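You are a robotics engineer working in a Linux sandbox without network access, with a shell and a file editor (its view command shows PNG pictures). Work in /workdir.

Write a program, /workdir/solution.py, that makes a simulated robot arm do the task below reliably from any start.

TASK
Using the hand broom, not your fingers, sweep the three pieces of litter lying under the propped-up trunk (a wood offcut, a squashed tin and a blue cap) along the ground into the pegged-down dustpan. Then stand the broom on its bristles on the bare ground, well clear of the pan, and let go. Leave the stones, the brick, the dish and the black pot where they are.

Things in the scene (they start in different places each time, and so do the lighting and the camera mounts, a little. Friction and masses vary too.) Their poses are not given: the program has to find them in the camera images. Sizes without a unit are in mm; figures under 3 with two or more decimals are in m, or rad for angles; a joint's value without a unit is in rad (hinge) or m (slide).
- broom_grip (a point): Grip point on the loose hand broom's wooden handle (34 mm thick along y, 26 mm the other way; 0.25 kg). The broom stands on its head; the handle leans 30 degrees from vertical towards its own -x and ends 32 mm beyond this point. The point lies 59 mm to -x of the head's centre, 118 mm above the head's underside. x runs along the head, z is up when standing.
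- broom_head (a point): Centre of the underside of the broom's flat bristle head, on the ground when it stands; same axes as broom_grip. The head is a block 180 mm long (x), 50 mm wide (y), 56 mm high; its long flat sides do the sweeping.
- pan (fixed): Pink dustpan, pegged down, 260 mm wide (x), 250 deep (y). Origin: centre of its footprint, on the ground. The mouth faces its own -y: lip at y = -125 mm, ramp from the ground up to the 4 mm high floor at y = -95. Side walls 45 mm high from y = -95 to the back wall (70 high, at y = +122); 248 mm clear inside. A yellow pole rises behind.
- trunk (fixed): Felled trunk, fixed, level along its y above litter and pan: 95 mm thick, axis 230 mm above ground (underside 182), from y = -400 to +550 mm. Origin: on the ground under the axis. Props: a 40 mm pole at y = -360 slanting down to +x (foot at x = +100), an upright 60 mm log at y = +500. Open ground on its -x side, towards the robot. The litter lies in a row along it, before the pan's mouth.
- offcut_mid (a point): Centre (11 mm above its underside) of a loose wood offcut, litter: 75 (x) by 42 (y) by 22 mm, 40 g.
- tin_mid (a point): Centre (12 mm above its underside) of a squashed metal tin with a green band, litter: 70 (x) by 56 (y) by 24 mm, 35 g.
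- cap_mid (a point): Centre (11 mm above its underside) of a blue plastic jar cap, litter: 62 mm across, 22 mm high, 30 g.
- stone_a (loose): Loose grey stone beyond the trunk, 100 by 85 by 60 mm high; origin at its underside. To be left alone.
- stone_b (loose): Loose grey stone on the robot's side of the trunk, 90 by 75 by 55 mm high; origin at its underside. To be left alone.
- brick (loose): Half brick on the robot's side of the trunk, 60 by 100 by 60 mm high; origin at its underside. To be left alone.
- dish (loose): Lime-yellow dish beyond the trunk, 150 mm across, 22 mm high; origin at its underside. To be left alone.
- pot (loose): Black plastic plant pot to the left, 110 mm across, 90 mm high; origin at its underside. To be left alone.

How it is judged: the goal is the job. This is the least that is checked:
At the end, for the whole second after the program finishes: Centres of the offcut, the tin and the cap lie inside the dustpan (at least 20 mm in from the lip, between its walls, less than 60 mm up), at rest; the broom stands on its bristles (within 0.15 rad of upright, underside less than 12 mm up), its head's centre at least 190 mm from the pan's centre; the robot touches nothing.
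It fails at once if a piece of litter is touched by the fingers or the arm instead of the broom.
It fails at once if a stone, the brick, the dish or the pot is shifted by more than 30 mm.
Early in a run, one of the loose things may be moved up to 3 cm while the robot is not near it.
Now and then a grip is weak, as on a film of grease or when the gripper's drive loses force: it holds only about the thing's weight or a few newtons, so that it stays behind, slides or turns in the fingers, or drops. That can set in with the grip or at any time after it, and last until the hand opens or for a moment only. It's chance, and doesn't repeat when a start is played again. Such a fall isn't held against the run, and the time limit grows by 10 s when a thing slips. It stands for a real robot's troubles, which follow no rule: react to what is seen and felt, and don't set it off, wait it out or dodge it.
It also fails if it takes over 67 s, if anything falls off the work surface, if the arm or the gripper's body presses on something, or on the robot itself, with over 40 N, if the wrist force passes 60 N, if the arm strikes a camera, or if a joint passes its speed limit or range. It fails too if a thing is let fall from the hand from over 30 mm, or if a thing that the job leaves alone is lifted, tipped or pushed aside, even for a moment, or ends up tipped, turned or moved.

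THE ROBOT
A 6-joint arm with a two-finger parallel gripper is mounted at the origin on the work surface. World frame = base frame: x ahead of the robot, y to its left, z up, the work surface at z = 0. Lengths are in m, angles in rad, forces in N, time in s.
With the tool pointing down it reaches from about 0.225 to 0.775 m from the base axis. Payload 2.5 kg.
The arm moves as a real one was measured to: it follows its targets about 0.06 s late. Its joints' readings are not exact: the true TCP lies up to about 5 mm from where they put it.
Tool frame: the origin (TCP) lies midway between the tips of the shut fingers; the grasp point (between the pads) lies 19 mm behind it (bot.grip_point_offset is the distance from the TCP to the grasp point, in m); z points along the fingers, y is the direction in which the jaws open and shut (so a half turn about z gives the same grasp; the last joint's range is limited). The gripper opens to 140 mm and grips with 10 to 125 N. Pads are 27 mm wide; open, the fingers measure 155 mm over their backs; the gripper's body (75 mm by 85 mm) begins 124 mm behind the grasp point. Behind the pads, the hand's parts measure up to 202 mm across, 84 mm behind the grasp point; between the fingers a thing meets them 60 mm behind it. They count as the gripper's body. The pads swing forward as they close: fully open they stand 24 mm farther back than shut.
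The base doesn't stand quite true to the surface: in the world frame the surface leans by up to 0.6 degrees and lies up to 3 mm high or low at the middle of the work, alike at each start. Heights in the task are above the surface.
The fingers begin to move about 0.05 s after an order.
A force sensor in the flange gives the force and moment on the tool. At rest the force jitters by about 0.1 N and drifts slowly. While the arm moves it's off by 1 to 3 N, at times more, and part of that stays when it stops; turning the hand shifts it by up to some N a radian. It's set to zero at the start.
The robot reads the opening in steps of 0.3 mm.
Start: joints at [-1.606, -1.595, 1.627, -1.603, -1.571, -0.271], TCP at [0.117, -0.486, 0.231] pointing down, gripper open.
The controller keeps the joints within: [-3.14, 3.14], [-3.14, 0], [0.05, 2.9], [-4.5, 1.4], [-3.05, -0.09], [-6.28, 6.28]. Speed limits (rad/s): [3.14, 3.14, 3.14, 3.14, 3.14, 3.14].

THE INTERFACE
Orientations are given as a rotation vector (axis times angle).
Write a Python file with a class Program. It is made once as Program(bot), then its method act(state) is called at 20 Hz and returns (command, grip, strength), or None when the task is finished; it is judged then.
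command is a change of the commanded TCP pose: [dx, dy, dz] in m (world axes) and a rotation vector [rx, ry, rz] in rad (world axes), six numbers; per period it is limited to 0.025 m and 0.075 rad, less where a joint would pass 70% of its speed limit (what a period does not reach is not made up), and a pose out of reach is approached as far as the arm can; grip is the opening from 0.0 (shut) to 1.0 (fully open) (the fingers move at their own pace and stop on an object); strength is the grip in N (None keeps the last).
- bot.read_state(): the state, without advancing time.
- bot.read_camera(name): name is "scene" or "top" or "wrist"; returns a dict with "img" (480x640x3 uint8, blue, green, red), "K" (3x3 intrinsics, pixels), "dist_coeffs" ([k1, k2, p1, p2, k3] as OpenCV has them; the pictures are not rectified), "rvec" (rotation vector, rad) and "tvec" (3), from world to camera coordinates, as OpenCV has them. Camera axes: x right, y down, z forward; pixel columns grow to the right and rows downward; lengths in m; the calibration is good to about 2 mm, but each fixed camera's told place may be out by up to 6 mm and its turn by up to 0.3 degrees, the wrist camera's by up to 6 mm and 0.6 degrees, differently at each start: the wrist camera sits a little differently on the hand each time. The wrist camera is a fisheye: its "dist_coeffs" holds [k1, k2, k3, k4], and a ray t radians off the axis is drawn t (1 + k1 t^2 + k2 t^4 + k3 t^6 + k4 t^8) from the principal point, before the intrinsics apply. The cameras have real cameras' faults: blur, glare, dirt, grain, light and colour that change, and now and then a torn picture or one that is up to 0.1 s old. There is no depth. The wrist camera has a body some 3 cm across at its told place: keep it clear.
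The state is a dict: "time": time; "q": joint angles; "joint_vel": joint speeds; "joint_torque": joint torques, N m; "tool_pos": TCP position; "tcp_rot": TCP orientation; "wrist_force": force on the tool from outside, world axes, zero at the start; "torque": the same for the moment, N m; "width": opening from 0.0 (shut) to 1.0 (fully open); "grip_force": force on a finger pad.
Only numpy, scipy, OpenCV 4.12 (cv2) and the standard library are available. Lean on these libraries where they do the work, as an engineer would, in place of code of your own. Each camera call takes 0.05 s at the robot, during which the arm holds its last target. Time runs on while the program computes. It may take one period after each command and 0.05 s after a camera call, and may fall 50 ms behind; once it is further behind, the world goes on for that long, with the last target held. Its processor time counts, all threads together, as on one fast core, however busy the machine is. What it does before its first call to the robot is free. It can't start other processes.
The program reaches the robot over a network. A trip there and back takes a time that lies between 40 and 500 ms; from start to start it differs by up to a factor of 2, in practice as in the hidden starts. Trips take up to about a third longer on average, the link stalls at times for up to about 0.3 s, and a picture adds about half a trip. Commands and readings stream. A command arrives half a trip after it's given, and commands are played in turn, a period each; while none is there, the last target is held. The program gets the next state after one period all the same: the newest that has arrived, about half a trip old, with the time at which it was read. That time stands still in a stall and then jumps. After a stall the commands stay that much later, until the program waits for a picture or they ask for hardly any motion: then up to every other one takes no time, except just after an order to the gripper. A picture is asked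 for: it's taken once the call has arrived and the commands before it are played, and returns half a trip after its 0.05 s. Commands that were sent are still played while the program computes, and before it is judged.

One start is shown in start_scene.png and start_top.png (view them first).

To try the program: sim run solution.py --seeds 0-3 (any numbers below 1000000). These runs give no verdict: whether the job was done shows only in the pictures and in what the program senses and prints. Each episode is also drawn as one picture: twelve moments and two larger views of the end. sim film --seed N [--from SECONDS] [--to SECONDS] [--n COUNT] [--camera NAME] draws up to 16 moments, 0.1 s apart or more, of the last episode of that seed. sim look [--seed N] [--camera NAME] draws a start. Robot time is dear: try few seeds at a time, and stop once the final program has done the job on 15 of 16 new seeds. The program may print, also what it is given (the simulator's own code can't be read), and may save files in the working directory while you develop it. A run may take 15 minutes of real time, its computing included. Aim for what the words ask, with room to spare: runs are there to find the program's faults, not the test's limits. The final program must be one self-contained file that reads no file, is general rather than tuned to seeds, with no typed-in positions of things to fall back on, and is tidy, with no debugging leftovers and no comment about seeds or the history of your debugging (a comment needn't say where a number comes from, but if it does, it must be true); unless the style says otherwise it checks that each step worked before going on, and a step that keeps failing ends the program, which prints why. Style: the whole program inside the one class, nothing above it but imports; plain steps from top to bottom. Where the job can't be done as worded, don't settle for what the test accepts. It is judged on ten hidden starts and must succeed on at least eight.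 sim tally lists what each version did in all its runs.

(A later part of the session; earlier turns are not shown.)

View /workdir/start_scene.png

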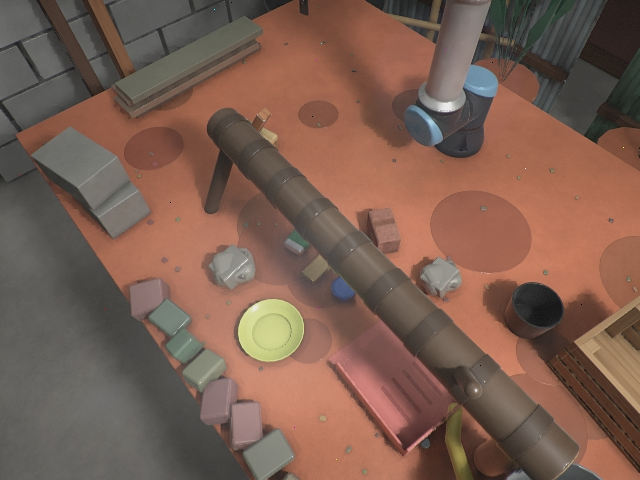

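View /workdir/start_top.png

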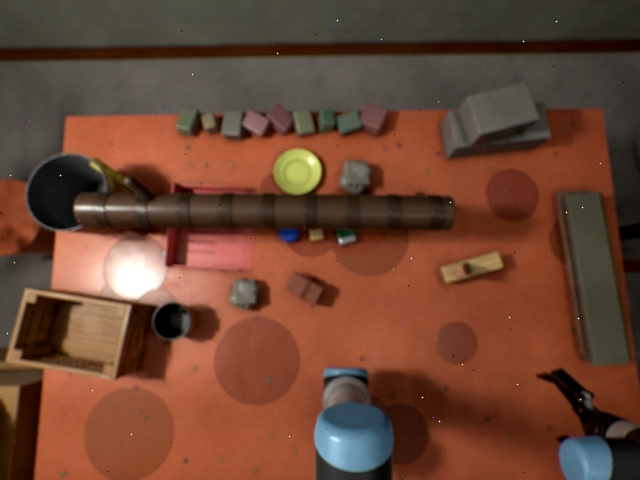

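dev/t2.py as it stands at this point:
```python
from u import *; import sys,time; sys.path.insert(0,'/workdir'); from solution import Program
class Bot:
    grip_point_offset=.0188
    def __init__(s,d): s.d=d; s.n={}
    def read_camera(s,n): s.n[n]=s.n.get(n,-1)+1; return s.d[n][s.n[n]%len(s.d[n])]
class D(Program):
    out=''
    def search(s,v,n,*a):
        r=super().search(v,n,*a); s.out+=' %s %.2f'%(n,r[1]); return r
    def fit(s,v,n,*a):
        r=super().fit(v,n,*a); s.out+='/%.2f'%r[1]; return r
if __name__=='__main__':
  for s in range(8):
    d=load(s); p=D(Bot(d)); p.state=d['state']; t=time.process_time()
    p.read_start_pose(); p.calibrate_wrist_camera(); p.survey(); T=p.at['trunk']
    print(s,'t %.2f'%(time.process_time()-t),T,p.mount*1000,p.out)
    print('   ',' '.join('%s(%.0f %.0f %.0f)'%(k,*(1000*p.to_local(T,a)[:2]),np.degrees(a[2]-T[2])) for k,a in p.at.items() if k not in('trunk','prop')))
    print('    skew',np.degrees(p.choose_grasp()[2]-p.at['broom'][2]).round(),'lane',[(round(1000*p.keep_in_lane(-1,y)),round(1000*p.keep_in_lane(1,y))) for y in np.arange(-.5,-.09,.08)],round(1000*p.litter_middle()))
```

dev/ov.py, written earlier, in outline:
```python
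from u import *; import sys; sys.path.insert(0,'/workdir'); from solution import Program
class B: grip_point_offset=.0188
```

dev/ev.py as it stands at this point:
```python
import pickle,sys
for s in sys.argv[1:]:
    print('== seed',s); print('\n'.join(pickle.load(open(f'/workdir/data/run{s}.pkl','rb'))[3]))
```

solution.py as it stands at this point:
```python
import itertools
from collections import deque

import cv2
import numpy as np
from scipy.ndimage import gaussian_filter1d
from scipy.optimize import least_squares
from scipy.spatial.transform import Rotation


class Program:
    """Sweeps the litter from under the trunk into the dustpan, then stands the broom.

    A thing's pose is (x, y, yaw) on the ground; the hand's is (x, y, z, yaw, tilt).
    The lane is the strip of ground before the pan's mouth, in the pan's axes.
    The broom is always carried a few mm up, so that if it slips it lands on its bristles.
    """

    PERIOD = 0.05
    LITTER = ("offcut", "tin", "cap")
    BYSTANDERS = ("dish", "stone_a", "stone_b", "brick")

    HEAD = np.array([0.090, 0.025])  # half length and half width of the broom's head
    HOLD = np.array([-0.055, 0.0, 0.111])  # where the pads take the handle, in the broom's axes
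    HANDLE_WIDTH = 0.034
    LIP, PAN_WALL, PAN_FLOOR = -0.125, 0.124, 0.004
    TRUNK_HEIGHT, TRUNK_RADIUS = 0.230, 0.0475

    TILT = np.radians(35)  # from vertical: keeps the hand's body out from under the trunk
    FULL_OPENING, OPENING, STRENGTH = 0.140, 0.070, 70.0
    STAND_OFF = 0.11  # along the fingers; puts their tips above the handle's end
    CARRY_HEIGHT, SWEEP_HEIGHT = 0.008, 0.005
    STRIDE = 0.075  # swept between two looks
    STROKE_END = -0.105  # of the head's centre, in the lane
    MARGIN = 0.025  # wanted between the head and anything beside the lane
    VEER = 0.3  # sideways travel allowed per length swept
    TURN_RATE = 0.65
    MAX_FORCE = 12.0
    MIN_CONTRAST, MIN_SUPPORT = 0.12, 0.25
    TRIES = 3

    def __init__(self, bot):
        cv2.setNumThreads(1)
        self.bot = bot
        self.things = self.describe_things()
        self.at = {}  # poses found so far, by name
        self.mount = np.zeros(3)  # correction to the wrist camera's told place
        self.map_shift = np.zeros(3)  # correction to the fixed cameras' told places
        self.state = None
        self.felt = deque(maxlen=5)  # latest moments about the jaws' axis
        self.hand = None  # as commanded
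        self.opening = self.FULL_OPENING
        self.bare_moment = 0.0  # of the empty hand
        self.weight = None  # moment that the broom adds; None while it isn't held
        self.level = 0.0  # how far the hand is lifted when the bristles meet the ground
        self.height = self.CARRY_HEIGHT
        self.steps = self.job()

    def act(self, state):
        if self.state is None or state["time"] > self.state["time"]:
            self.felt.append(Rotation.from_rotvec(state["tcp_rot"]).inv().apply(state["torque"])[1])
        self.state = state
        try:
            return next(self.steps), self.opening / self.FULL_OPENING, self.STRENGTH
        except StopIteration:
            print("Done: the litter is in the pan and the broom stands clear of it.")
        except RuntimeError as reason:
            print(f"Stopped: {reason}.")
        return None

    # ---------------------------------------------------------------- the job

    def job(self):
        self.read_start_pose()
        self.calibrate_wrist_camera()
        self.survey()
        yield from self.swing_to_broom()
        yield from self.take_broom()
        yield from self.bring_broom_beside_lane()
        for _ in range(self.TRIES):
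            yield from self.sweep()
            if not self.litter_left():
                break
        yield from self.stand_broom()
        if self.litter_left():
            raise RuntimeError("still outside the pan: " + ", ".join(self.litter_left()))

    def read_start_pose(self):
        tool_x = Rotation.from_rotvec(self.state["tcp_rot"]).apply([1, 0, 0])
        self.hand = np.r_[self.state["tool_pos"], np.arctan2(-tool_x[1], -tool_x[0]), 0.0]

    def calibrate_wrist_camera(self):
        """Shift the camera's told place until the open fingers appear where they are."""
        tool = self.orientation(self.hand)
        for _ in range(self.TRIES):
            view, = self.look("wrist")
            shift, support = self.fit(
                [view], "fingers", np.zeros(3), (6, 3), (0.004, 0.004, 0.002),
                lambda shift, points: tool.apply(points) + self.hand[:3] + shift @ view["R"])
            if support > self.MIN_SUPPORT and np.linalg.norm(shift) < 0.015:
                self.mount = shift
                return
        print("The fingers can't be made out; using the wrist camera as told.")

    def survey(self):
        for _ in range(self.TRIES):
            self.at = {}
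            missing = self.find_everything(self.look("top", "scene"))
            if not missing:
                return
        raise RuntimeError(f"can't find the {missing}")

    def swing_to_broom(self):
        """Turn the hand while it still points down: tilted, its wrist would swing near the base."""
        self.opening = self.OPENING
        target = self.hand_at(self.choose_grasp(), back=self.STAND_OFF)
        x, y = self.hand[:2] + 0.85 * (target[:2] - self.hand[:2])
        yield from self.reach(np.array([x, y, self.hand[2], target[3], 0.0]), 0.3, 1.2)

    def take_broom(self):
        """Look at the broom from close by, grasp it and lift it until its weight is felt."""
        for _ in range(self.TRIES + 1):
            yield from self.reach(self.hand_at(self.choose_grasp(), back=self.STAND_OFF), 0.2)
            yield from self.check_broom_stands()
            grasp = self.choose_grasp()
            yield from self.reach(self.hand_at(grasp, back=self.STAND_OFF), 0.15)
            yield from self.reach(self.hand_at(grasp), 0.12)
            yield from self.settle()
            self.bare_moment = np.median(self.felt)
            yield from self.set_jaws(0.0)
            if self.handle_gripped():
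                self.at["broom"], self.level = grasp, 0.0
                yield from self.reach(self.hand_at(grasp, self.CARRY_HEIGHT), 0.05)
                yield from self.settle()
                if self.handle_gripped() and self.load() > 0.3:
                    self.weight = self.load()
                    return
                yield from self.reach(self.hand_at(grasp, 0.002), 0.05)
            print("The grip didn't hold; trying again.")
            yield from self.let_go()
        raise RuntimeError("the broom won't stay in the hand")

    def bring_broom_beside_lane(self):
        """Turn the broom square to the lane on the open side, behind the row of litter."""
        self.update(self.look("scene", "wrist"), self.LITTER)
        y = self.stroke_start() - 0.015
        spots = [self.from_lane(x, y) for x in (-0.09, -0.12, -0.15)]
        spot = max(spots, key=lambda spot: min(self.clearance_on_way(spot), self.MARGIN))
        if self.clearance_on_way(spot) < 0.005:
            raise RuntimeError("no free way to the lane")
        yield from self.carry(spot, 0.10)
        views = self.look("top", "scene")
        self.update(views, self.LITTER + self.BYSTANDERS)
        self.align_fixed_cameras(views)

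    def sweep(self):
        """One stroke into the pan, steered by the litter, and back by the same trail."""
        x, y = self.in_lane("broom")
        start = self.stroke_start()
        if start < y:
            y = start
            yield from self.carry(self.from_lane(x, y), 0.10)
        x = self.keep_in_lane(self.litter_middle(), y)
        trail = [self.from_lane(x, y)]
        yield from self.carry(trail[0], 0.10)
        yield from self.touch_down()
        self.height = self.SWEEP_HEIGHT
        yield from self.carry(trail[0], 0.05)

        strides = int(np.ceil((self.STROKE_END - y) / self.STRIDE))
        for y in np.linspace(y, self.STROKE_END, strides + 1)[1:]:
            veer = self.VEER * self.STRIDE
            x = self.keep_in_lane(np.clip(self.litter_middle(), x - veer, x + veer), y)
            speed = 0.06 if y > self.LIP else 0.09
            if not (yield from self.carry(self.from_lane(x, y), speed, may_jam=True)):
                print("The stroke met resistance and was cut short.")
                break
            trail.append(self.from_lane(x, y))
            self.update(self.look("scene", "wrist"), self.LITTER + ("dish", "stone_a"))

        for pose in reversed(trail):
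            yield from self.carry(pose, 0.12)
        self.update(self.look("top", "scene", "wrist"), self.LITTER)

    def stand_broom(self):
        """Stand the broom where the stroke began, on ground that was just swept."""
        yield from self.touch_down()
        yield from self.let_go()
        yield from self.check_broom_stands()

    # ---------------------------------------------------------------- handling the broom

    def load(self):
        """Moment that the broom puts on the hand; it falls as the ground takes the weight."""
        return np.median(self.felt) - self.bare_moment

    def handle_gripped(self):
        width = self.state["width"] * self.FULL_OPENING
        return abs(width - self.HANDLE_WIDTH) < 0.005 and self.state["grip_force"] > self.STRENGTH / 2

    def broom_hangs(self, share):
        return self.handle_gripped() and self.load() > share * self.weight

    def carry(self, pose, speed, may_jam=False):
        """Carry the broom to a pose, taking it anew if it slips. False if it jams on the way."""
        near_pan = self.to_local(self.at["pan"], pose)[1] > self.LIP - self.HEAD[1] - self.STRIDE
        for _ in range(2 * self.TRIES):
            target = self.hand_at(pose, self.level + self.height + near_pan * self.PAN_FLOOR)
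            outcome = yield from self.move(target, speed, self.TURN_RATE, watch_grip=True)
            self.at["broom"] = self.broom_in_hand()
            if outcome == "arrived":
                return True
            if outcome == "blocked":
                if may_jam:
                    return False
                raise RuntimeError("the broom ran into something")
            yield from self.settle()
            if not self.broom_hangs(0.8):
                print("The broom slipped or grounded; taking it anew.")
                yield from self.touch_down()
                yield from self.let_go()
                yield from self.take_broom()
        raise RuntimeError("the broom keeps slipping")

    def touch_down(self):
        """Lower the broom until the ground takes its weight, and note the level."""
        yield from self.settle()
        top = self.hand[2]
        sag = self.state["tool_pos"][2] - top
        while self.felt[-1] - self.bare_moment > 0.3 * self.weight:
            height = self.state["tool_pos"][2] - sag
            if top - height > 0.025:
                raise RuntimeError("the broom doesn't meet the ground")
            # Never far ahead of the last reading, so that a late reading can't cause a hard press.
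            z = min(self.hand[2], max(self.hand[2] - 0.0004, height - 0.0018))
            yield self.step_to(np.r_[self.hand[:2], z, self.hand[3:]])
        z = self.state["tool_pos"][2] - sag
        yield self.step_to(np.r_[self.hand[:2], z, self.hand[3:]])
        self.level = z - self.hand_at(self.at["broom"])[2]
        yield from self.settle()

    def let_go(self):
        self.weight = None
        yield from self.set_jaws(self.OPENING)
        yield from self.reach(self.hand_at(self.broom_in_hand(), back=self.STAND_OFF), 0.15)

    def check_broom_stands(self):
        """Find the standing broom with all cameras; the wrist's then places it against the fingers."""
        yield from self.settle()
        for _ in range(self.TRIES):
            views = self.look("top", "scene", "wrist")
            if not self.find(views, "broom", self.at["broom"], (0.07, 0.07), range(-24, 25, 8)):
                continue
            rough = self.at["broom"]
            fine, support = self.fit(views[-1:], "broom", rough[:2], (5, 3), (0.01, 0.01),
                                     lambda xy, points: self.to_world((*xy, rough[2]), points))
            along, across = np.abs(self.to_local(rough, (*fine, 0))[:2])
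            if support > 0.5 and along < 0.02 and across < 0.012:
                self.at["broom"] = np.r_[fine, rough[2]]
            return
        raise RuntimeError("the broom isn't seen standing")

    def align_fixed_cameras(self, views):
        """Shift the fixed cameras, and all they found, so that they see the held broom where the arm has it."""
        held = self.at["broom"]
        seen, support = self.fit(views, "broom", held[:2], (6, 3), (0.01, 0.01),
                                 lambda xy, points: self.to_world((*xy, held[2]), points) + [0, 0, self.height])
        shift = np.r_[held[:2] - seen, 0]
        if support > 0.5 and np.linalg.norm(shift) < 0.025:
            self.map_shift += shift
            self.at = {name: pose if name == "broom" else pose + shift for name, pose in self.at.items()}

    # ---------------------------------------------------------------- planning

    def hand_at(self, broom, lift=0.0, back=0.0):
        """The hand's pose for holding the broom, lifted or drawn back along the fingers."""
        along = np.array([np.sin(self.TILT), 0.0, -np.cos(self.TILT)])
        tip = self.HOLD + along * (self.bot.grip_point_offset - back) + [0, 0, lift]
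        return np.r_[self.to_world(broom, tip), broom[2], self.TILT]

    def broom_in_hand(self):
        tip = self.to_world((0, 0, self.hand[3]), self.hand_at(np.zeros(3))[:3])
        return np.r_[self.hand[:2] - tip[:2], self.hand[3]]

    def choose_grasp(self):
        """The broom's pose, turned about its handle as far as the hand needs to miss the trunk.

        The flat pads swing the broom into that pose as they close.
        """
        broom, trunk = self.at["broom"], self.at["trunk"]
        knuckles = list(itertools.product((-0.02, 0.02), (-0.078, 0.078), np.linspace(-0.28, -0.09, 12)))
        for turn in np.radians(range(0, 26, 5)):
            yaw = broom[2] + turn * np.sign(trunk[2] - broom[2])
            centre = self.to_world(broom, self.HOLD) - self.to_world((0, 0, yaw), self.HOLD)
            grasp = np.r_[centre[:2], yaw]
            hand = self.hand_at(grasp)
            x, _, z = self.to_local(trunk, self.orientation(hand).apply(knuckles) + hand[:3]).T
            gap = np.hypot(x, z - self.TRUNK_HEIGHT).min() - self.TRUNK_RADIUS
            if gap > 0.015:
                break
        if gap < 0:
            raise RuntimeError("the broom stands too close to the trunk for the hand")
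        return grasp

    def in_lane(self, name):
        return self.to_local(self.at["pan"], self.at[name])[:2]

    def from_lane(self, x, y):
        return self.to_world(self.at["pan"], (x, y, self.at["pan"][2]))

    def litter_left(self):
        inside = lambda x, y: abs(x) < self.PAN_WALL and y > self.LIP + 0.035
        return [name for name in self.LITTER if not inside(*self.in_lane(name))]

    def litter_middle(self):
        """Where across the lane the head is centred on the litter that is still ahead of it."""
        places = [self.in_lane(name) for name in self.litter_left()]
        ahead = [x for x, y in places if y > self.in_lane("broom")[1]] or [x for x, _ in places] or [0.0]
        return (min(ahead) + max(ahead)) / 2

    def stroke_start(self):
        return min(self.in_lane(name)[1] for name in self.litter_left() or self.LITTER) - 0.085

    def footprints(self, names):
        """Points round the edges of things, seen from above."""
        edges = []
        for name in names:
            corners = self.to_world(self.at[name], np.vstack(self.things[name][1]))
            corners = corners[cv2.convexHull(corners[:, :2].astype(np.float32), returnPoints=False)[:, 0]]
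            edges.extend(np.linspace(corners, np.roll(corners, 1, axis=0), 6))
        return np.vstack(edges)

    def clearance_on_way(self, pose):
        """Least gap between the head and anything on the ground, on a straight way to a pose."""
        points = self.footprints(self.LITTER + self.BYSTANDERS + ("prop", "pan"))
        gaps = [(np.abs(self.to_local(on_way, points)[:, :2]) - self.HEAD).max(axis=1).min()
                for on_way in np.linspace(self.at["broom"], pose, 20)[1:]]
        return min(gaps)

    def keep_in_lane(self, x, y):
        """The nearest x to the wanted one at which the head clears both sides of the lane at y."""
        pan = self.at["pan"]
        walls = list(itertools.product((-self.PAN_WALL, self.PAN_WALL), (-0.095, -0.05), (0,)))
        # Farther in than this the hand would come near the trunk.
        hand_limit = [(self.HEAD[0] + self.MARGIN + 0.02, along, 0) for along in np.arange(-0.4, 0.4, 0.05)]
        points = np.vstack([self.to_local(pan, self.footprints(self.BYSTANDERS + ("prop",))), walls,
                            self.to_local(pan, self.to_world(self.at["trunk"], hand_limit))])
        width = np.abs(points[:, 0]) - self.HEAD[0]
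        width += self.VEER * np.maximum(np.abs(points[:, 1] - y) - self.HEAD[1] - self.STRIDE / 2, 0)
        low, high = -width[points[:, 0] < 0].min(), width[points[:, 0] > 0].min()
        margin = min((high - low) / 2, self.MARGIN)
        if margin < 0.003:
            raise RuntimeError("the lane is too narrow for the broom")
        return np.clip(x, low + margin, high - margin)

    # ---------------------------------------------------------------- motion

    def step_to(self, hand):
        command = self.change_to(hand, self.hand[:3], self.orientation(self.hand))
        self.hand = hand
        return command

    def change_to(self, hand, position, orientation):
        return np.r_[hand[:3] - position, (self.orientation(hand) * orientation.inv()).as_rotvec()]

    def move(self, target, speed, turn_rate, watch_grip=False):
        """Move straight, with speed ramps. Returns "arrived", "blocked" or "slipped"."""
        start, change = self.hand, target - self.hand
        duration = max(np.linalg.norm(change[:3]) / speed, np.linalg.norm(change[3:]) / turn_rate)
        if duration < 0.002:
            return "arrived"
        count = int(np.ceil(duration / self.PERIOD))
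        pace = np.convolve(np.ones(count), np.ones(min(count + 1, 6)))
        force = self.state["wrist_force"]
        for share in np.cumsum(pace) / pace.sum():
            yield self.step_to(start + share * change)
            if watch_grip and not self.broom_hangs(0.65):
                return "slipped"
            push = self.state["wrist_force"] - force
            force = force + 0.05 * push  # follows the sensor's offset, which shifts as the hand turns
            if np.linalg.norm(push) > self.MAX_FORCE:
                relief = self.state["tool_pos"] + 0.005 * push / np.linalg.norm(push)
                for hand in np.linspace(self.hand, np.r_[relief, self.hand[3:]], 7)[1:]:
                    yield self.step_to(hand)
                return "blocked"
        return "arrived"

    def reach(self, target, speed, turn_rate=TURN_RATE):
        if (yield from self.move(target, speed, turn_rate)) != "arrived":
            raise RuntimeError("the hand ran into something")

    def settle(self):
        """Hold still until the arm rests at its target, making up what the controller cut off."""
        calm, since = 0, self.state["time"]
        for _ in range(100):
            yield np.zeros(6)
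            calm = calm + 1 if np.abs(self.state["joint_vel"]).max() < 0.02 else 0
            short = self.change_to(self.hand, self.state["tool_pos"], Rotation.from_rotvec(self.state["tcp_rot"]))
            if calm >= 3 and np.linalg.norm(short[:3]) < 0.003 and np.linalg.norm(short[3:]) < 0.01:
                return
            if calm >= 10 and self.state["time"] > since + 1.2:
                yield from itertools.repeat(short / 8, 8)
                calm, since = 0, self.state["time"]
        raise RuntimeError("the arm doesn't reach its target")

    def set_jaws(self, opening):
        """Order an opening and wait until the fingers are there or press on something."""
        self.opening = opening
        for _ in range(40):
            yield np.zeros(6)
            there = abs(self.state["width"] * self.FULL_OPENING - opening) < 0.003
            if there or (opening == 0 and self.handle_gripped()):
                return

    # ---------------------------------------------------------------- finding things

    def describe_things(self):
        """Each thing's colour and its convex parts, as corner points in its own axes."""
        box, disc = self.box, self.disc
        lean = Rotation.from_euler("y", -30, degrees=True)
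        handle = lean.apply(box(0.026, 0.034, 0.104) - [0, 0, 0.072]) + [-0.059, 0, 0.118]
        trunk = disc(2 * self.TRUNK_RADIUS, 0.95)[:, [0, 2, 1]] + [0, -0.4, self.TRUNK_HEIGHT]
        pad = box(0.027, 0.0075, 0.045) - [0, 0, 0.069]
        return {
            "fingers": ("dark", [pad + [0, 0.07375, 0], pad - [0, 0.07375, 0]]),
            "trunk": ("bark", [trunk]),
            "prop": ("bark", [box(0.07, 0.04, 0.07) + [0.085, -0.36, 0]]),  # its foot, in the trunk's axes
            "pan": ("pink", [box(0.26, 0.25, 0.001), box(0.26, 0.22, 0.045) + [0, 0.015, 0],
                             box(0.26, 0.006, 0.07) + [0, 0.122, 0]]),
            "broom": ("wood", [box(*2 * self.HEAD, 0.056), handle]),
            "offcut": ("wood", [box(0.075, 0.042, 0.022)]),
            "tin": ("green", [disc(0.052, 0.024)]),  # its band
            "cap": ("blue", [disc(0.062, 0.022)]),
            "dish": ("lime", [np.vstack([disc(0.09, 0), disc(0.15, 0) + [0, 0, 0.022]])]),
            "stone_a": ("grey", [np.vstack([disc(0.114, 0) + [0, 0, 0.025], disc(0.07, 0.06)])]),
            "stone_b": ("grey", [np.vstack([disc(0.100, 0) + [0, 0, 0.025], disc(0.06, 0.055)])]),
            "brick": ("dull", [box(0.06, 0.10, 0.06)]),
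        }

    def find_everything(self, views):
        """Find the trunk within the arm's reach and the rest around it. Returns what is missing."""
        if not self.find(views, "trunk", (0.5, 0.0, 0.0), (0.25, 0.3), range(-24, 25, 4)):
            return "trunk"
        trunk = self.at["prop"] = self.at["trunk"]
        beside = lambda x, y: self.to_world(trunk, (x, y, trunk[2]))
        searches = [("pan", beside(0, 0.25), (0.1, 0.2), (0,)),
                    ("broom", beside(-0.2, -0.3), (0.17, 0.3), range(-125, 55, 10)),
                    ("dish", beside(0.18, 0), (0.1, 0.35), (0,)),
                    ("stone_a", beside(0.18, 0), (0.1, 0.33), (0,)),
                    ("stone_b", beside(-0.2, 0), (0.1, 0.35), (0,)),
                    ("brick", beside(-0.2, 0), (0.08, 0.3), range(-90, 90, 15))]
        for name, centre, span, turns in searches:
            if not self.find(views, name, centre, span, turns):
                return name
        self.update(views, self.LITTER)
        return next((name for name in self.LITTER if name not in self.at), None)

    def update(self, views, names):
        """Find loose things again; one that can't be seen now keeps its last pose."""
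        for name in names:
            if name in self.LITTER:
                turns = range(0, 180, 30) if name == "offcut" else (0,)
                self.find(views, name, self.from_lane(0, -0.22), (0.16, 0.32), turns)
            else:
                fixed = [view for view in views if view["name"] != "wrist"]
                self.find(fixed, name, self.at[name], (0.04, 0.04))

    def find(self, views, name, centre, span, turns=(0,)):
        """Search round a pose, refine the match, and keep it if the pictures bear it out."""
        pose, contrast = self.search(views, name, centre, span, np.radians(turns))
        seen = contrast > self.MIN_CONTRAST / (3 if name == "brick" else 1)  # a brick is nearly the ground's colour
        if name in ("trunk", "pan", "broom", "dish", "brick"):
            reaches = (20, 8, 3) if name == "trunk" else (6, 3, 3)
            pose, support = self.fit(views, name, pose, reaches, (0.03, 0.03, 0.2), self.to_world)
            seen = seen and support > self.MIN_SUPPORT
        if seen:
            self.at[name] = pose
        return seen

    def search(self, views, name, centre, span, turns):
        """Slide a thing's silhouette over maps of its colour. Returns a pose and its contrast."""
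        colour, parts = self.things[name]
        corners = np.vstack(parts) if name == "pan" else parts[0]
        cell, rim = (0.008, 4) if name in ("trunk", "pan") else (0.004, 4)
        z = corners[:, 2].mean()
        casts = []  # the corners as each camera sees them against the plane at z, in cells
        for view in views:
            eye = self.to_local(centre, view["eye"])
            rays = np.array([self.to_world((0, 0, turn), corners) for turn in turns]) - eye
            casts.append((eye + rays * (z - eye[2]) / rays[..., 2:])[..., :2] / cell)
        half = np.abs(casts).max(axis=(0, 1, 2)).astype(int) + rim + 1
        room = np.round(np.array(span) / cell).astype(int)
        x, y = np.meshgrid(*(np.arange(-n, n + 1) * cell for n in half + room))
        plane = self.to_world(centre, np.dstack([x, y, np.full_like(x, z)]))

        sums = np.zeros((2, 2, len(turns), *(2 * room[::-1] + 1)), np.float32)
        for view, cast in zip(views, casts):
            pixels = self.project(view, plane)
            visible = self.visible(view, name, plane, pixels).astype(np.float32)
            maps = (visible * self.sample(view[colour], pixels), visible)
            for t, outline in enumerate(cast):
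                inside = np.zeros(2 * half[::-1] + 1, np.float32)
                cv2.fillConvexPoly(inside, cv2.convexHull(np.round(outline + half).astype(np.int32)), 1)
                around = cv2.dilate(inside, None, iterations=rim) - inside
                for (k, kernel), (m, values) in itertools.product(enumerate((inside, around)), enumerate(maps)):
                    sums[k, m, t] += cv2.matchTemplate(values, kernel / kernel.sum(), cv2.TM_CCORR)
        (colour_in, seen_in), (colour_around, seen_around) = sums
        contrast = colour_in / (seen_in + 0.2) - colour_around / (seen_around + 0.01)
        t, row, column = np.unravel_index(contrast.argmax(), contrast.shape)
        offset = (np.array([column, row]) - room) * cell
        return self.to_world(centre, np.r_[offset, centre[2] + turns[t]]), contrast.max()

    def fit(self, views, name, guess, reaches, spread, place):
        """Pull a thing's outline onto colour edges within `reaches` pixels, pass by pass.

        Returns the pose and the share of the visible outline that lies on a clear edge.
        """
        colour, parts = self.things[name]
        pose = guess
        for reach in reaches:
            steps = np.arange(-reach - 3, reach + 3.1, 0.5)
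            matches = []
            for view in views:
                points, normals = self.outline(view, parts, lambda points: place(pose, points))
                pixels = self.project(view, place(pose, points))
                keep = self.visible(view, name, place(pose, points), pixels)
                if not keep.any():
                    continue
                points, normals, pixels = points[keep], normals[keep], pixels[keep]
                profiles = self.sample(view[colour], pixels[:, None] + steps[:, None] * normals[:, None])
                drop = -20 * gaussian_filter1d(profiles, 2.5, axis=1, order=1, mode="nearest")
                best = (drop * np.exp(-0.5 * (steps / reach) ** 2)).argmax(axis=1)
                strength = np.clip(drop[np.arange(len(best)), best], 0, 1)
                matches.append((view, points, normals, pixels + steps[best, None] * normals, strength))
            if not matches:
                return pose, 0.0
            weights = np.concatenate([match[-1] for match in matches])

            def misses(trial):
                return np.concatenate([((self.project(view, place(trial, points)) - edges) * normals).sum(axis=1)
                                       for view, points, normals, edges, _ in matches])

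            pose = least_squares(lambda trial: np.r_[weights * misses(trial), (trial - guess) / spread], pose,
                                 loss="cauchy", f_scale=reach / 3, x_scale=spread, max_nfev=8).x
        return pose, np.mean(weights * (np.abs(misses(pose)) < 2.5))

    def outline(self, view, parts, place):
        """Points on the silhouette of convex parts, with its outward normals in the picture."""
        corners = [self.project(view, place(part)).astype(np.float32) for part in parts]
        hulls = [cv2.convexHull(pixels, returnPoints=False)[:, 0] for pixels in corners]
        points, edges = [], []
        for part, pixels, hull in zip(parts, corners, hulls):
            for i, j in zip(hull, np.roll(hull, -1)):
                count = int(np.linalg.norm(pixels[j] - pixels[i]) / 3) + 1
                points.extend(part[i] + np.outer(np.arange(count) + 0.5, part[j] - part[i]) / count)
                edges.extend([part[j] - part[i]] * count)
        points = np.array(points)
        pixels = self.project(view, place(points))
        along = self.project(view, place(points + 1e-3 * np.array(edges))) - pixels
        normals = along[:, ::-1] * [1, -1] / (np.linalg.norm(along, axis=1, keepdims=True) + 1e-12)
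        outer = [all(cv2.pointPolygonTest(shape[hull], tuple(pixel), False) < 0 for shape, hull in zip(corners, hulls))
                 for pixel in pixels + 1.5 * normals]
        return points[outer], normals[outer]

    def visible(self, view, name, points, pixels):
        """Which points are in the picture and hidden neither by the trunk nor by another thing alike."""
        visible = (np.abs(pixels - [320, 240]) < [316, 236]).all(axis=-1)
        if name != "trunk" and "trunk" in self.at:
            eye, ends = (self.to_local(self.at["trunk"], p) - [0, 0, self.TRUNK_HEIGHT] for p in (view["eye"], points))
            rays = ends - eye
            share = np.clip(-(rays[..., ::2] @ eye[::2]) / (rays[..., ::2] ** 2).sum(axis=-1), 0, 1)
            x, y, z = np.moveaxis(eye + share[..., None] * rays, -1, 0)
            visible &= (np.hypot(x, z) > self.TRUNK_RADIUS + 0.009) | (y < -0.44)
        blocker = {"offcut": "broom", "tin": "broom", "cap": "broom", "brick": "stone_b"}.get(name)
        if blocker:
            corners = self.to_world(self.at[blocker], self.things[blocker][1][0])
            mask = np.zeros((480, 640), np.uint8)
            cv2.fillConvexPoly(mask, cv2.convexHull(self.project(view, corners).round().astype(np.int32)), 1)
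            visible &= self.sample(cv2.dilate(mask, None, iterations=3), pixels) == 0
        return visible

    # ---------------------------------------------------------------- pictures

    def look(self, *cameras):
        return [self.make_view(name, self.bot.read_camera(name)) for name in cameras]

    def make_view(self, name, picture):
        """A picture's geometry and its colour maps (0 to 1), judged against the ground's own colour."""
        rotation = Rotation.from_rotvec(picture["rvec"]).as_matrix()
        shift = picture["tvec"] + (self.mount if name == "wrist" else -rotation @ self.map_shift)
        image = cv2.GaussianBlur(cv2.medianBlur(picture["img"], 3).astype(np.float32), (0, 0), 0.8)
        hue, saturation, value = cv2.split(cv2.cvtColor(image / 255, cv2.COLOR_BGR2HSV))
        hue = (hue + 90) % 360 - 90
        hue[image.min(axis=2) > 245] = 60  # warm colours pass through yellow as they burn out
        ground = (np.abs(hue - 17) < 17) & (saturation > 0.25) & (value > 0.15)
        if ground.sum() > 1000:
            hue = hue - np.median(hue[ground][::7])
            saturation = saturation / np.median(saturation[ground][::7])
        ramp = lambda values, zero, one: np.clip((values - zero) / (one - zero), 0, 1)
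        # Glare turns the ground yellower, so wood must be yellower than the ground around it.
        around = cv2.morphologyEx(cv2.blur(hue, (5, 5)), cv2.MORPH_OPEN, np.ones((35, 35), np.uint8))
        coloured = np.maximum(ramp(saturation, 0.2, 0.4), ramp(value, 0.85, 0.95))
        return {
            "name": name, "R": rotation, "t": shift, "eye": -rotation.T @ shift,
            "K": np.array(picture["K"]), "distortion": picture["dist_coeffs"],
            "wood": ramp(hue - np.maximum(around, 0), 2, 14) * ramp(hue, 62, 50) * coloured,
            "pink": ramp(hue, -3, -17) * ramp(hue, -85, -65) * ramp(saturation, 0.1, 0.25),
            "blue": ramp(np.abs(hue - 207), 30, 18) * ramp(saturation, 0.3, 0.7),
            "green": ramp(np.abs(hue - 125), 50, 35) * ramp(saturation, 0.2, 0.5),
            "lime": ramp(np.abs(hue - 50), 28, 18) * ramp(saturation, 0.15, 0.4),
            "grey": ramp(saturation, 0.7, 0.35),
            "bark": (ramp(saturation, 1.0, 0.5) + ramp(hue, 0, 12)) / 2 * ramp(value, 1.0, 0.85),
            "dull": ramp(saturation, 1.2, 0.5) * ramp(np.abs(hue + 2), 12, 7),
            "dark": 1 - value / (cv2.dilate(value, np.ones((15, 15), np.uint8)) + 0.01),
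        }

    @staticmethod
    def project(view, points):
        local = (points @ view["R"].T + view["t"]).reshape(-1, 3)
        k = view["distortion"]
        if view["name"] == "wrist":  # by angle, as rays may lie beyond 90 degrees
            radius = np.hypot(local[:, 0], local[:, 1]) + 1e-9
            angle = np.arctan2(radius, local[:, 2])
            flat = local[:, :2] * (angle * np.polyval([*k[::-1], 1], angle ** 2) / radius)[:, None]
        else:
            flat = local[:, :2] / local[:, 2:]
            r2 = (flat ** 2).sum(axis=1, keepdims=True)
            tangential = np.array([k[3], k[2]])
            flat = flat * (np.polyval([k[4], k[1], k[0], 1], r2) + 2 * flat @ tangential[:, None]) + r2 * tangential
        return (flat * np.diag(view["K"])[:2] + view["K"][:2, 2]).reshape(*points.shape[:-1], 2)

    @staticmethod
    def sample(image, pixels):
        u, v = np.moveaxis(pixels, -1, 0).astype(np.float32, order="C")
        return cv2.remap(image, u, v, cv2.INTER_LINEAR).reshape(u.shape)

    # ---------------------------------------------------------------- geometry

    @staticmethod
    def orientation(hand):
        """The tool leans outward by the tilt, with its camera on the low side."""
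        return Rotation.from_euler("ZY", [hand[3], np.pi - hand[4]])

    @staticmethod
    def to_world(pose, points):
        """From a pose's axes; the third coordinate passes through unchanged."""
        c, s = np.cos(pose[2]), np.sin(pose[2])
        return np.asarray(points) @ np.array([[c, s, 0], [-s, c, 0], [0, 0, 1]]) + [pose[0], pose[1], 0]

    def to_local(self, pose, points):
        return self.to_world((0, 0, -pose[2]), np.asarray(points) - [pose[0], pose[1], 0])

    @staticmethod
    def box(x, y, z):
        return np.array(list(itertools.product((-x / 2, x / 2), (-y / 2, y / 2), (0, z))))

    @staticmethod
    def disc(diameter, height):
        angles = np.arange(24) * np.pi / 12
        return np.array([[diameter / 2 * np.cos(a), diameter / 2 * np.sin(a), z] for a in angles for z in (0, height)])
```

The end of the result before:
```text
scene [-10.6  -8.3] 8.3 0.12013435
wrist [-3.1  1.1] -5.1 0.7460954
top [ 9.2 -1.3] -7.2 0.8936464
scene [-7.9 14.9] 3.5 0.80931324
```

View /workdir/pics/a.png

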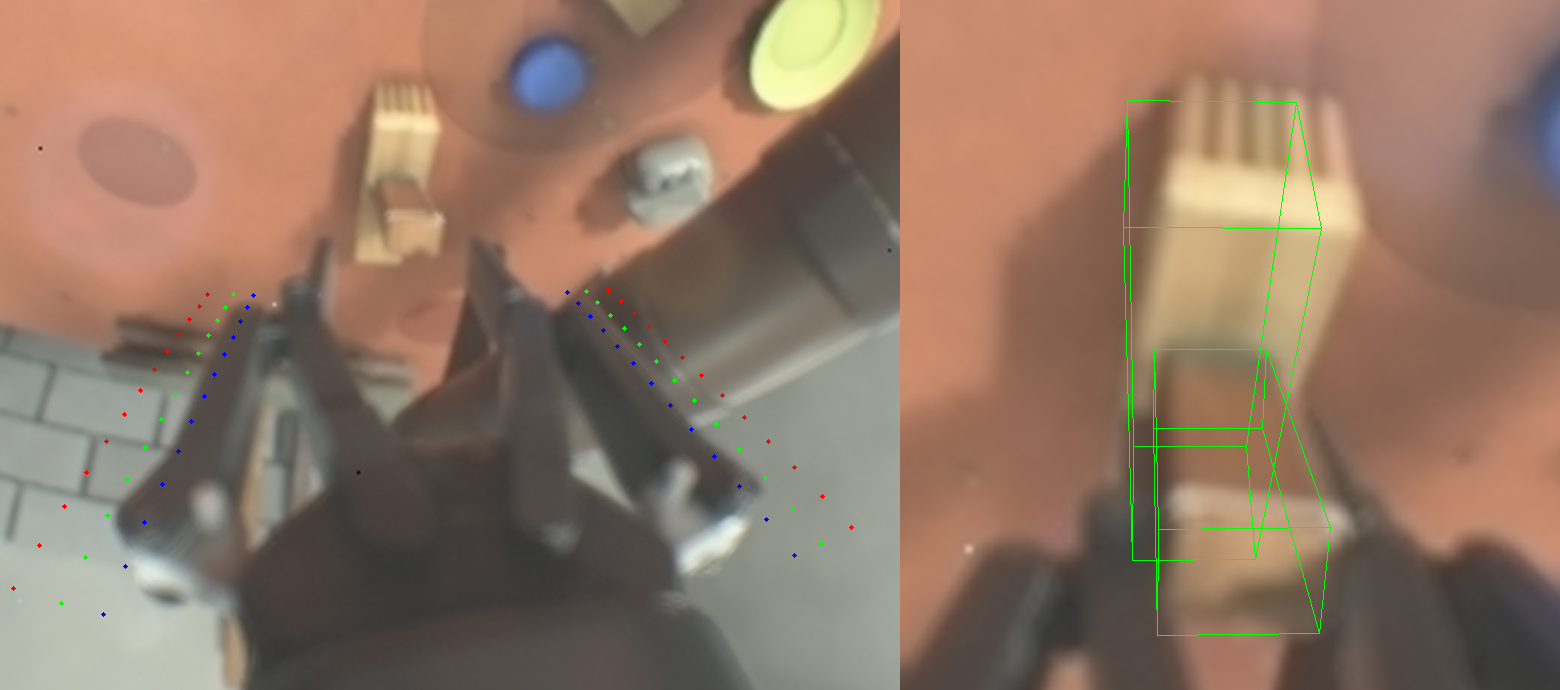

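```bash
cd /workdir; python3 - <<'E'
s=open('solution.py').read()
def rep(a,b):
    global s
    assert s.count(a)==1,a
    s=s.replace(a,b)
def span(a,b): return s[s.index(a):s.index(b)]
rep(span('        for _ in range(self.TRIES):\n            yield from self.sweep()','        yield from self.stand_broom()'),'''        yield from self.enter_lane()
        for _ in range(self.TRIES):
            yield from self.sweep()
            yield from self.check_pan()
            if not self.litter_left() or not self.time_for_stroke():
                break
            yield from self.get_behind_litter()
''')
rep(span('    def sweep(self):','    # ---------------------------------------------------------------- handling'),'''    def enter_lane(self):
        """Slide the broom in under the trunk, feel for the ground and hold it just above."""
        x, y = self.in_lane("broom")
        y = min(y, self.stroke_start())
        yield from self.carry(self.from_lane(x, y), 0.10)
        yield from self.advance(self.litter_middle(), y, 0.10)
        yield from self.touch_down()
        self.height = self.SWEEP_HEIGHT
        yield from self.reach(self.hand_at(self.at["broom"], self.level + self.height), 0.05)
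        yield from self.settle()

    def sweep(self):
        """One stroke into the pan, stride by stride, steering to keep the litter before the head."""
        x, y = self.in_lane("broom")
        veer = self.VEER * self.STRIDE
        strides = int(np.ceil((self.STROKE_END - y) / self.STRIDE))
        for y in np.linspace(y, self.STROKE_END, strides + 1)[1:]:
            self.update(self.look("scene", "wrist"), self.LITTER)
            x = self.in_lane("broom")[0]
            speed = 0.05 if y > self.LIP - self.STRIDE else 0.09  # litter may catch on the pan's walls
            if not (yield from self.advance(np.clip(self.litter_middle(), x - veer, x + veer), y, speed)):
                print("The stroke met resistance and was cut short.")
                break
        self.update(self.look("scene", "wrist"), self.LITTER)

    def check_pan(self):
        """Draw the broom off the litter and look where the pieces have come to rest."""
        yield from self.back_out(self.LIP - 0.09)
        self.update(self.look("top", "scene", "wrist"), self.LITTER)

    def get_behind_litter(self):
        print("Sweeping again for: " + ", ".join(self.litter_left()))
        yield from self.back_out(self.stroke_start())
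        yield from self.advance(self.litter_middle(), self.in_lane("broom")[1], 0.10)

    def stand_broom(self):
        """Stand the broom where the first stroke began, on ground that was just swept."""
        yield from self.back_out(-np.inf)
        yield from self.touch_down()
        yield from self.let_go()
        yield from self.check_broom_stands()

''')
rep(span('    def carry(self','    def touch_down'),'''    def advance(self, x, y, speed):
        """Carry the broom to a place in the lane and add it to the trail. False if it jams."""
        pose = self.from_lane(self.keep_in_lane(x, y), y)
        arrived = yield from self.carry(pose, speed, may_jam=bool(self.trail))
        if arrived:
            self.trail.append(pose)
        return arrived

    def back_out(self, y):
        """Retrace the trail, which is known to be free, to a distance along the lane or to its start."""
        yield from self.carry(self.trail[-1], 0.12)
        while len(self.trail) > 1 and self.in_lane("broom")[1] > y:
            self.trail.pop()
            yield from self.carry(self.trail[-1], 0.12)

    def carry(self, pose, speed, may_jam=False):
        """Carry the broom to a pose, taking it anew if it slips. False if it jams on the way."""
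        near_pan = self.to_local(self.at["pan"], pose)[1] > self.LIP - self.HEAD[1] - self.STRIDE
        jams = 0
        for _ in range(2 * self.TRIES):
            target = self.hand_at(pose, self.level + self.height + near_pan * self.PAN_FLOOR)
            outcome = yield from self.move(target, speed, self.TURN_RATE, carrying=True)
            self.at["broom"] = self.broom_in_hand()
            if outcome == "arrived":
                return True
            yield from self.settle()
            if not self.broom_hangs(0.8):
                print("The broom slipped or grounded; taking it anew.")
                yield from self.touch_down()
                yield from self.let_go()
                yield from self.take_broom()
            elif outcome == "blocked":
                jams, speed = jams + 1, 0.02
                if jams == 2 and may_jam:
                    return False
                if jams == 2:
                    raise RuntimeError("the broom keeps running into something")
        raise RuntimeError("the broom keeps slipping")

''')
rep('''                print("The broom slipped or grounded; taking it anew.")
''','''                print("The broom slipped or grounded; taking it anew.")
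                self.slips += 1
''')
rep("""        for _ in range(self.TRIES + 1):
""","""        for least_weight in (0.38, 0.33, 0.28, 0.25):  # N m; half as much is felt if its tip stays down
""")
rep("self.load() > 0.3:","self.load() > least_weight:")
rep('''            print("The grip didn't hold; trying again.")
''','''            print("The grip didn't hold; trying again.")
            self.slips += 1
''')
rep("turn_rate, watch_grip=False):","turn_rate, carrying=False):")
rep("""            if watch_grip and not self.broom_hangs(0.65):
                return "slipped"
""","""            if carrying:
                drift = self.MOMENT_DRIFT * abs(change[3]) / len(pace)
                self.bare_moment += np.clip(self.load() - self.weight, -drift, drift)
                if not self.broom_hangs(0.65):
                    return "slipped"
""")
rep("""    MAX_FORCE = 12.0
    MIN_CONTRAST, MIN_SUPPORT = 0.12, 0.25
""","""    MAX_FORCE = 10.0
    MOMENT_DRIFT = 0.25  # most that the moment's reading shifts per radian the hand turns
    MIN_SUPPORT = 0.25
    TIME_LIMIT, TIME_PER_SLIP = 67.0, 10.0
""")
rep("""        self.steps = self.job()""","""        self.trail = []  # the broom's stops in the lane
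        self.slips = 0
        self.steps = self.job()""")
rep(span("        knuckles = list(","    def in_lane"),'''        knuckles = itertools.product((-0.02, 0.02), (-0.068, 0.068), np.linspace(-0.29, -0.08, 12))
        body = itertools.product((-0.04, 0.04), (-0.04, 0.04), np.linspace(-0.35, -0.14, 12))
        outline = np.array([*knuckles, *body])  # drawn out along the way in from the stand-off
        grasps, gaps = [], []
        for turn in np.radians(range(0, 26, 5)):
            yaw = broom[2] + turn * np.sign(trunk[2] - broom[2])
            centre = self.to_world(broom, self.HOLD) - self.to_world((0, 0, yaw), self.HOLD)
            grasps.append(np.r_[centre[:2], yaw])
            hand = self.hand_at(grasps[-1])
            x, _, z = self.to_local(trunk, self.orientation(hand).apply(outline) + hand[:3]).T
            gaps.append(min(np.hypot(x, z - self.TRUNK_HEIGHT).min() - self.TRUNK_RADIUS, 0.015))
        if max(gaps) < 0:
            raise RuntimeError("the broom stands too close to the trunk for the hand")
        return grasps[np.argmax(gaps)]

''')
rep('''    def footprints(''','''    def time_for_stroke(self):
        needed = 11.0 + 40.0 * (self.STROKE_END - self.stroke_start())  # with standing the broom afterwards
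        return self.state["time"] + needed < self.TIME_LIMIT + self.TIME_PER_SLIP * self.slips

    def footprints(''')
rep('''("green", [disc(0.052, 0.024)]),''','''("green", [box(0.036, 0.056, 0.024)]),''')
rep('''turns = range(0, 180, 30) if name == "offcut" else (0,)''','''turns = (0,) if name == "cap" else range(0, 180, 30)''')
rep('''seen = contrast > self.MIN_CONTRAST / (3 if name == "brick" else 1)  # a brick is nearly the ground's colour''','''seen = contrast > {"brick": 0.04, "tin": 0.06, "cap": 0.06, "offcut": 0.18}.get(name, 0.12)''')
rep('''            visible = self.visible(view, name, plane, pixels).astype(np.float32)
''','''            visible = self.visible(view, name, plane, pixels) * (1 - self.sample(view["burnt"], pixels))
''')
rep(span('        blocker = {','        return visible'),'''        mask = np.zeros((480, 640), np.uint8)
        for other in {"offcut": ("broom", "dish"), "brick": ("stone_b",)}.get(name, ()):
            corners = self.to_world(self.at[other], self.things[other][1][0])
            cv2.fillConvexPoly(mask, cv2.convexHull(self.project(view, corners).round().astype(np.int32)), 1)
        visible &= self.sample(cv2.dilate(mask, None, iterations=3), pixels) == 0
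''')
rep('''        hue[image.min(axis=2) > 245] = 60  #''','''        whiteness = image.min(axis=2)
        hue[whiteness > 245] = 60  #''')
rep('''            "wood": ramp''','''            "burnt": ramp(whiteness, 220, 235),
            "wood": ramp''')
rep('ramp(np.abs(hue - 207), 30, 18) * ramp(saturation, 0.3, 0.7)','ramp(np.abs(hue - 202), 35, 23) * ramp(saturation, 0.2, 0.55)')
rep('ramp(np.abs(hue - 125), 50, 35) * ramp(saturation, 0.2, 0.5)','ramp(np.abs(hue - 115), 50, 38) * ramp(saturation, 0.15, 0.4)')
open('solution.py','w').write(s)
s=open('dev/wrap.txt').read()
s=s.replace("'sweep','stand_broom'","'sweep','enter_lane','check_pan','stand_broom'")
open('dev/wrap.txt','w').write(s)
E
cd dev; python3 t2.py | grep -v pan\(; cat > t6.py <<'E'
# replay litter updates on logged pictures
from ov import *; from t2 import D; import itertools
for s in sys.argv[1:]:
    log,pics,at,ev,mount=pickle.load(open(f'/workdir/data/run{s}.pkl','rb'))
    p=D(B()); p.mount=mount; print('seed',s)
    for t,g in itertools.groupby([x for x in pics if x[0] in('sweep','check_pan','bring_broom_beside_lane')],lambda x:x[4]['time']):
        g=list(g); p.at=dict(g[0][5]); p.map_shift=p.at['pan']-next(x for x in pics if 'pan' in x[5])[5]['pan']; p.out=''
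        p.update([p.make_view(x[1],x[2]) for x in g],p.LITTER)
        print(' %.1f'%t,[(1000*p.in_lane(n)).round().astype(int).tolist() for n in ('broom',)+p.LITTER],p.out)
    # force guard statistics
    f=None;m=0
    for tag,st,h,w,b in log:
        if tag=='touch' or f is None or w is None: f=st['wrist_force']; continue
        d=st['wrist_force']-f; f=f+.05*d; m=max(m,np.linalg.norm(d[:2]))
    print(' max push',m)
E
python3 t6.py 0 1 2 5 6
```

```text
0 t 0.57 [ 0.609   0.0062 -0.1215] [ 3.3985  5.4765 -2.7746] /0.55 trunk 0.42/0.68 pan 0.43/0.63 broom 0.50/0.91 dish 0.78/0.85 stone_a 0.66 stone_b 0.63 brick 0.14/0.53 offcut 0.41 tin 0.25 cap 0.31
    skew 0.0 lane [(-82, -53), (-58, -29), (-49, -10), (-40, -9), (-16, -6), (-9, 9)] -4
1 t 0.59 [0.6089 0.1138 0.0876] [-1.8325  4.012  -1.6532] /0.62 trunk 0.44/0.73 pan 0.50/0.91 broom 0.56/0.82 dish 0.71/0.92 stone_a 0.63 stone_b 0.68 brick 0.15/0.47 offcut 0.64 tin 0.58 cap 0.71
    skew 0.0 lane [(-84, -34), (-60, -10), (-36, 8), (-33, 5), (-16, 7), (-9, 9)] -8
2 t 0.58 [ 0.5992  0.0151 -0.105 ] [ 2.5028  5.711  -0.675 ] /0.59 trunk 0.40/0.64 pan 0.44/0.55 broom 0.53/0.89 dish 0.77/0.88 stone_a 0.68 stone_b 0.64 brick 0.17/0.64 offcut 0.49 tin 0.42 cap 0.39
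    skew 0.0 lane [(-66, -29), (-42, -5), (-29, 12), (-29, 7), (-16, 8), (-9, 9)] 12
3 t 0.58 [0.5916 0.0011 0.0038] [ 1.6589  2.0073 -3.734 ] /0.71 trunk 0.37/0.65 pan 0.53/0.76 broom 0.61/0.91 dish 0.82/0.97 stone_a 0.73 stone_b 0.69 brick 0.18/0.66 offcut 0.57 tin 0.34 cap 0.53
    skew 0.0 lane [(-66, -30), (-42, -6), (-26, 17), (-19, 14), (-16, 14), (-9, 9)] 10
4 t 0.58 [ 0.6197  0.0471 -0.1131] [ 2.0262  0.0329 -0.0208] /0.69 trunk 0.46/0.62 pan 0.36/0.74 broom 0.65/0.99 dish 0.82/0.99 stone_a 0.72 stone_b 0.66 brick 0.27/0.79 offcut 0.61 tin 0.43 cap 0.49
    skew 0.0 lane [(-85, -30), (-61, -6), (-37, 13), (-30, 15), (-16, 15), (-9, 9)] 18
5 t 0.59 [ 0.6206  0.092  -0.062 ] [ 3.0607 -2.2878 -1.5471] /0.65 trunk 0.33/0.66 pan 0.56/0.94 broom 0.58/0.84 dish 0.74/1.00 stone_a 0.69 stone_b 0.66 brick 0.27/0.73 offcut 0.65 tin 0.39 cap 0.62
    skew 0.0 lane [(-47, -14), (-23, 10), (-13, 22), (-14, 16), (-16, 16), (-9, 9)] 8
6 t 0.58 [ 0.6099  0.0177 -0.0422] [ 3.6574  2.669  -4.8597] /0.55 trunk 0.38/0.63 pan 0.41/0.84 broom 0.51/0.84 dish 0.82/1.00 stone_a 0.68 stone_b 0.65 brick 0.16/0.62 offcut 0.59 tin 0.48 cap 0.64
    skew 0.0 lane [(-55, -33), (-31, -9), (-13, 15), (-13, 5), (-16, 5), (-9, 9)] -2
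7 t 0.54 [ 0.6076  0.1102 -0.082 ] [ 0.6415  2.3866 -3.9881] /0.73 trunk 0.39/0.60 pan 0.42/0.65 broom 0.58/0.95 dish 0.82/1.00 stone_a 0.58 stone_b 0.65 brick 0.23/0.67 offcut 0.55 tin 0.45 cap 0.50
    skew 0.0 lane [(-94, -52), (-70, -28), (-53, -5), (-40, -6), (-16, -2), (-9, 9)] 4
seed 0
 16.2 [[-126, -655], [-4, -252], [-12, -352], [-24, -440]]  offcut 0.37 tin 0.35 cap 0.35
 18.6 [[-90, -540], [-8, -252], [-12, -352], [-16, -428]]  offcut 0.39 tin 0.24 cap 0.32
 24.5 [[-51, -468], [-8, -248], [-16, -348], [-24, -412]]  offcut 0.40 tin 0.38 cap 0.36
 26.4 [[-31, -396], [-12, -232], [-12, -276], [-12, -340]]  offcut 0.41 tin 0.48 cap 0.43
 28.4 [[-17, -323], [-136, -368], [-4, -204], [0, -268]]  offcut 0.42 tin 0.49 cap 0.52
 30.4 [[-13, -250], [-32, -80], [-4, -132], [4, -200]]  offcut 0.21 tin 0.45 cap 0.50
 32.3 [[-7, -178], [-112, -152], [-16, -68], [20, -124]]  offcut 0.43 tin 0.39 cap 0.58
 34.6 [[9, -105], [-24, -4], [-8, -32], [60, -48]]  offcut 0.17 tin 0.48 cap 0.49
 40.7 [[-73, -541], [-44, -24], [-8, -32], [56, -48]]  offcut 0.49 tin 0.15 cap 0.41
 max push 3.8681114014228877
seed 1
 9.1 [[-136, -656], [8, -408], [-12, -232], [-4, -312]]  offcut 0.56 tin 0.45 cap 0.60
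 11.8 [[-90, -508], [8, -404], [-8, -224], [-4, -304]]  offcut 0.50 tin 0.48 cap 0.63
 18.1 [[-16, -441], [12, -392], [-12, -236], [-4, -308]]  offcut 0.58 tin 0.45 cap 0.61
 19.8 [[-2, -374], [20, -328], [-16, -212], [0, -272]]  offcut 0.55 tin 0.41 cap 0.67
 21.5 [[2, -306], [32, -260], [-24, -148], [4, -204]]  offcut 0.63 tin 0.41 cap 0.70
 23.3 [[2, -239], [28, -192], [-44, -140], [16, -136]]  offcut 0.63 tin 0.50 cap 0.67
 25.0 [[-10, -172], [16, -128], [-48, -104], [20, -68]]  offcut 0.49 tin 0.49 cap 0.66
 27.1 [[-9, -105], [16, -60], [-48, -40], [20, 0]]  offcut 0.54 tin 0.53 cap 0.63
 32.9 [[-36, -508], [12, -48], [-64, -28], [16, 4]]  offcut 0.46 tin 0.44 cap 0.52
 max push 4.15700073226648
seed 2
 9.8 [[-49, -581], [8, -336], [24, -244], [0, -432]]  offcut 0.56 tin 0.35 cap 0.55
 12.2 [[-90, -532], [4, -328], [20, -240], [4, -420]]  offcut 0.48 tin 0.42 cap 0.41
 24.9 [[-16, -460], [0, -332], [16, -252], [-4, -404]]  offcut 0.57 tin 0.38 cap 0.48
 26.6 [[4, -389], [0, -280], [16, -236], [4, -332]]  offcut 0.50 tin 0.43 cap 0.49
 28.4 [[6, -318], [-4, -208], [12, -168], [8, -260]]  offcut 0.49 tin 0.40 cap 0.49
 30.0 [[2, -247], [-8, -132], [12, -92], [0, -188]]  offcut 0.54 tin 0.36 cap 0.49
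 31.6 [[-2, -176], [-12, -56], [8, -4], [-4, -116]]  offcut 0.51 tin 0.32 cap 0.46
 33.9 [[0, -105], [-12, 12], [0, 68], [-4, -44]]  offcut 0.49 tin 0.32 cap 0.44
 39.7 [[-37, -530], [-4, 16], [4, 48], [8, -40]]  offcut 0.37 tin 0.09 cap 0.34
 max push 3.1679320264232884
seed 5
 9.6 [[-123, -646], [8, -400], [4, -320], [8, -224]]  offcut 0.46 tin 0.26 cap 0.41
 11.9 [[-90, -500], [4, -396], [16, -300], [12, -220]]  offcut 0.65 tin 0.39 cap 0.62
 23.6 [[7, -433], [4, -392], [8, -304], [8, -220]]  offcut 0.53 tin 0.23 cap 0.35
 32.2 [[6, -367], [4, -328], [12, -272], [8, -216]]  offcut 0.55 tin 0.33 cap 0.43
 33.7 [[8, -302], [4, -260], [12, -208], [8, -148]]  offcut 0.54 tin 0.39 cap 0.42
 35.2 [[8, -236], [8, -188], [12, -140], [4, -84]]  offcut 0.51 tin 0.40 cap 0.35
 36.8 [[8, -171], [4, -116], [12, -72], [4, -16]]  offcut 0.54 tin 0.37 cap 0.35
 38.6 [[4, -105], [4, -68], [4, -8], [0, 48]]  offcut 0.52 tin 0.35 cap 0.34
 44.0 [[-13, -498], [8, -56], [12, -8], [4, 44]]  offcut 0.33 tin 0.31 cap 0.32
 max push 2.5137041600497363
seed 6
 9.6 [[-101, -705], [-16, -304], [-16, -244], [8, -416]]  offcut 0.56 tin 0.39 cap 0.64
 12.0 [[-90, -516], [-16, -316], [-12, -232], [12, -412]]  offcut 0.58 tin 0.48 cap 0.63
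 18.2 [[-19, -450], [-16, -308], [-20, -248], [12, -388]]  offcut 0.59 tin 0.39 cap 0.62
 20.0 [[-6, -381], [-24, -292], [-20, -228], [20, -320]]  offcut 0.60 tin 0.45 cap 0.62
 21.7 [[0, -312], [-32, -252], [-28, -192], [48, -248]]  offcut 0.60 tin 0.47 cap 0.57
 23.4 [[5, -243], [-28, -196], [-28, -144], [48, -180]]  offcut 0.52 tin 0.51 cap 0.54
 25.1 [[4, -174], [-28, -120], [-24, -72], [48, -108]]  offcut 0.54 tin 0.51 cap 0.54
 27.2 [[9, -105], [-12, -72], [-20, -4], [52, -40]]  offcut 0.58 tin 0.48 cap 0.52
 32.9 [[-39, -519], [-24, -48], [-28, 0], [48, -44]]  offcut 0.51 tin 0.34 cap 0.50
 max push 3.646646132112504
```

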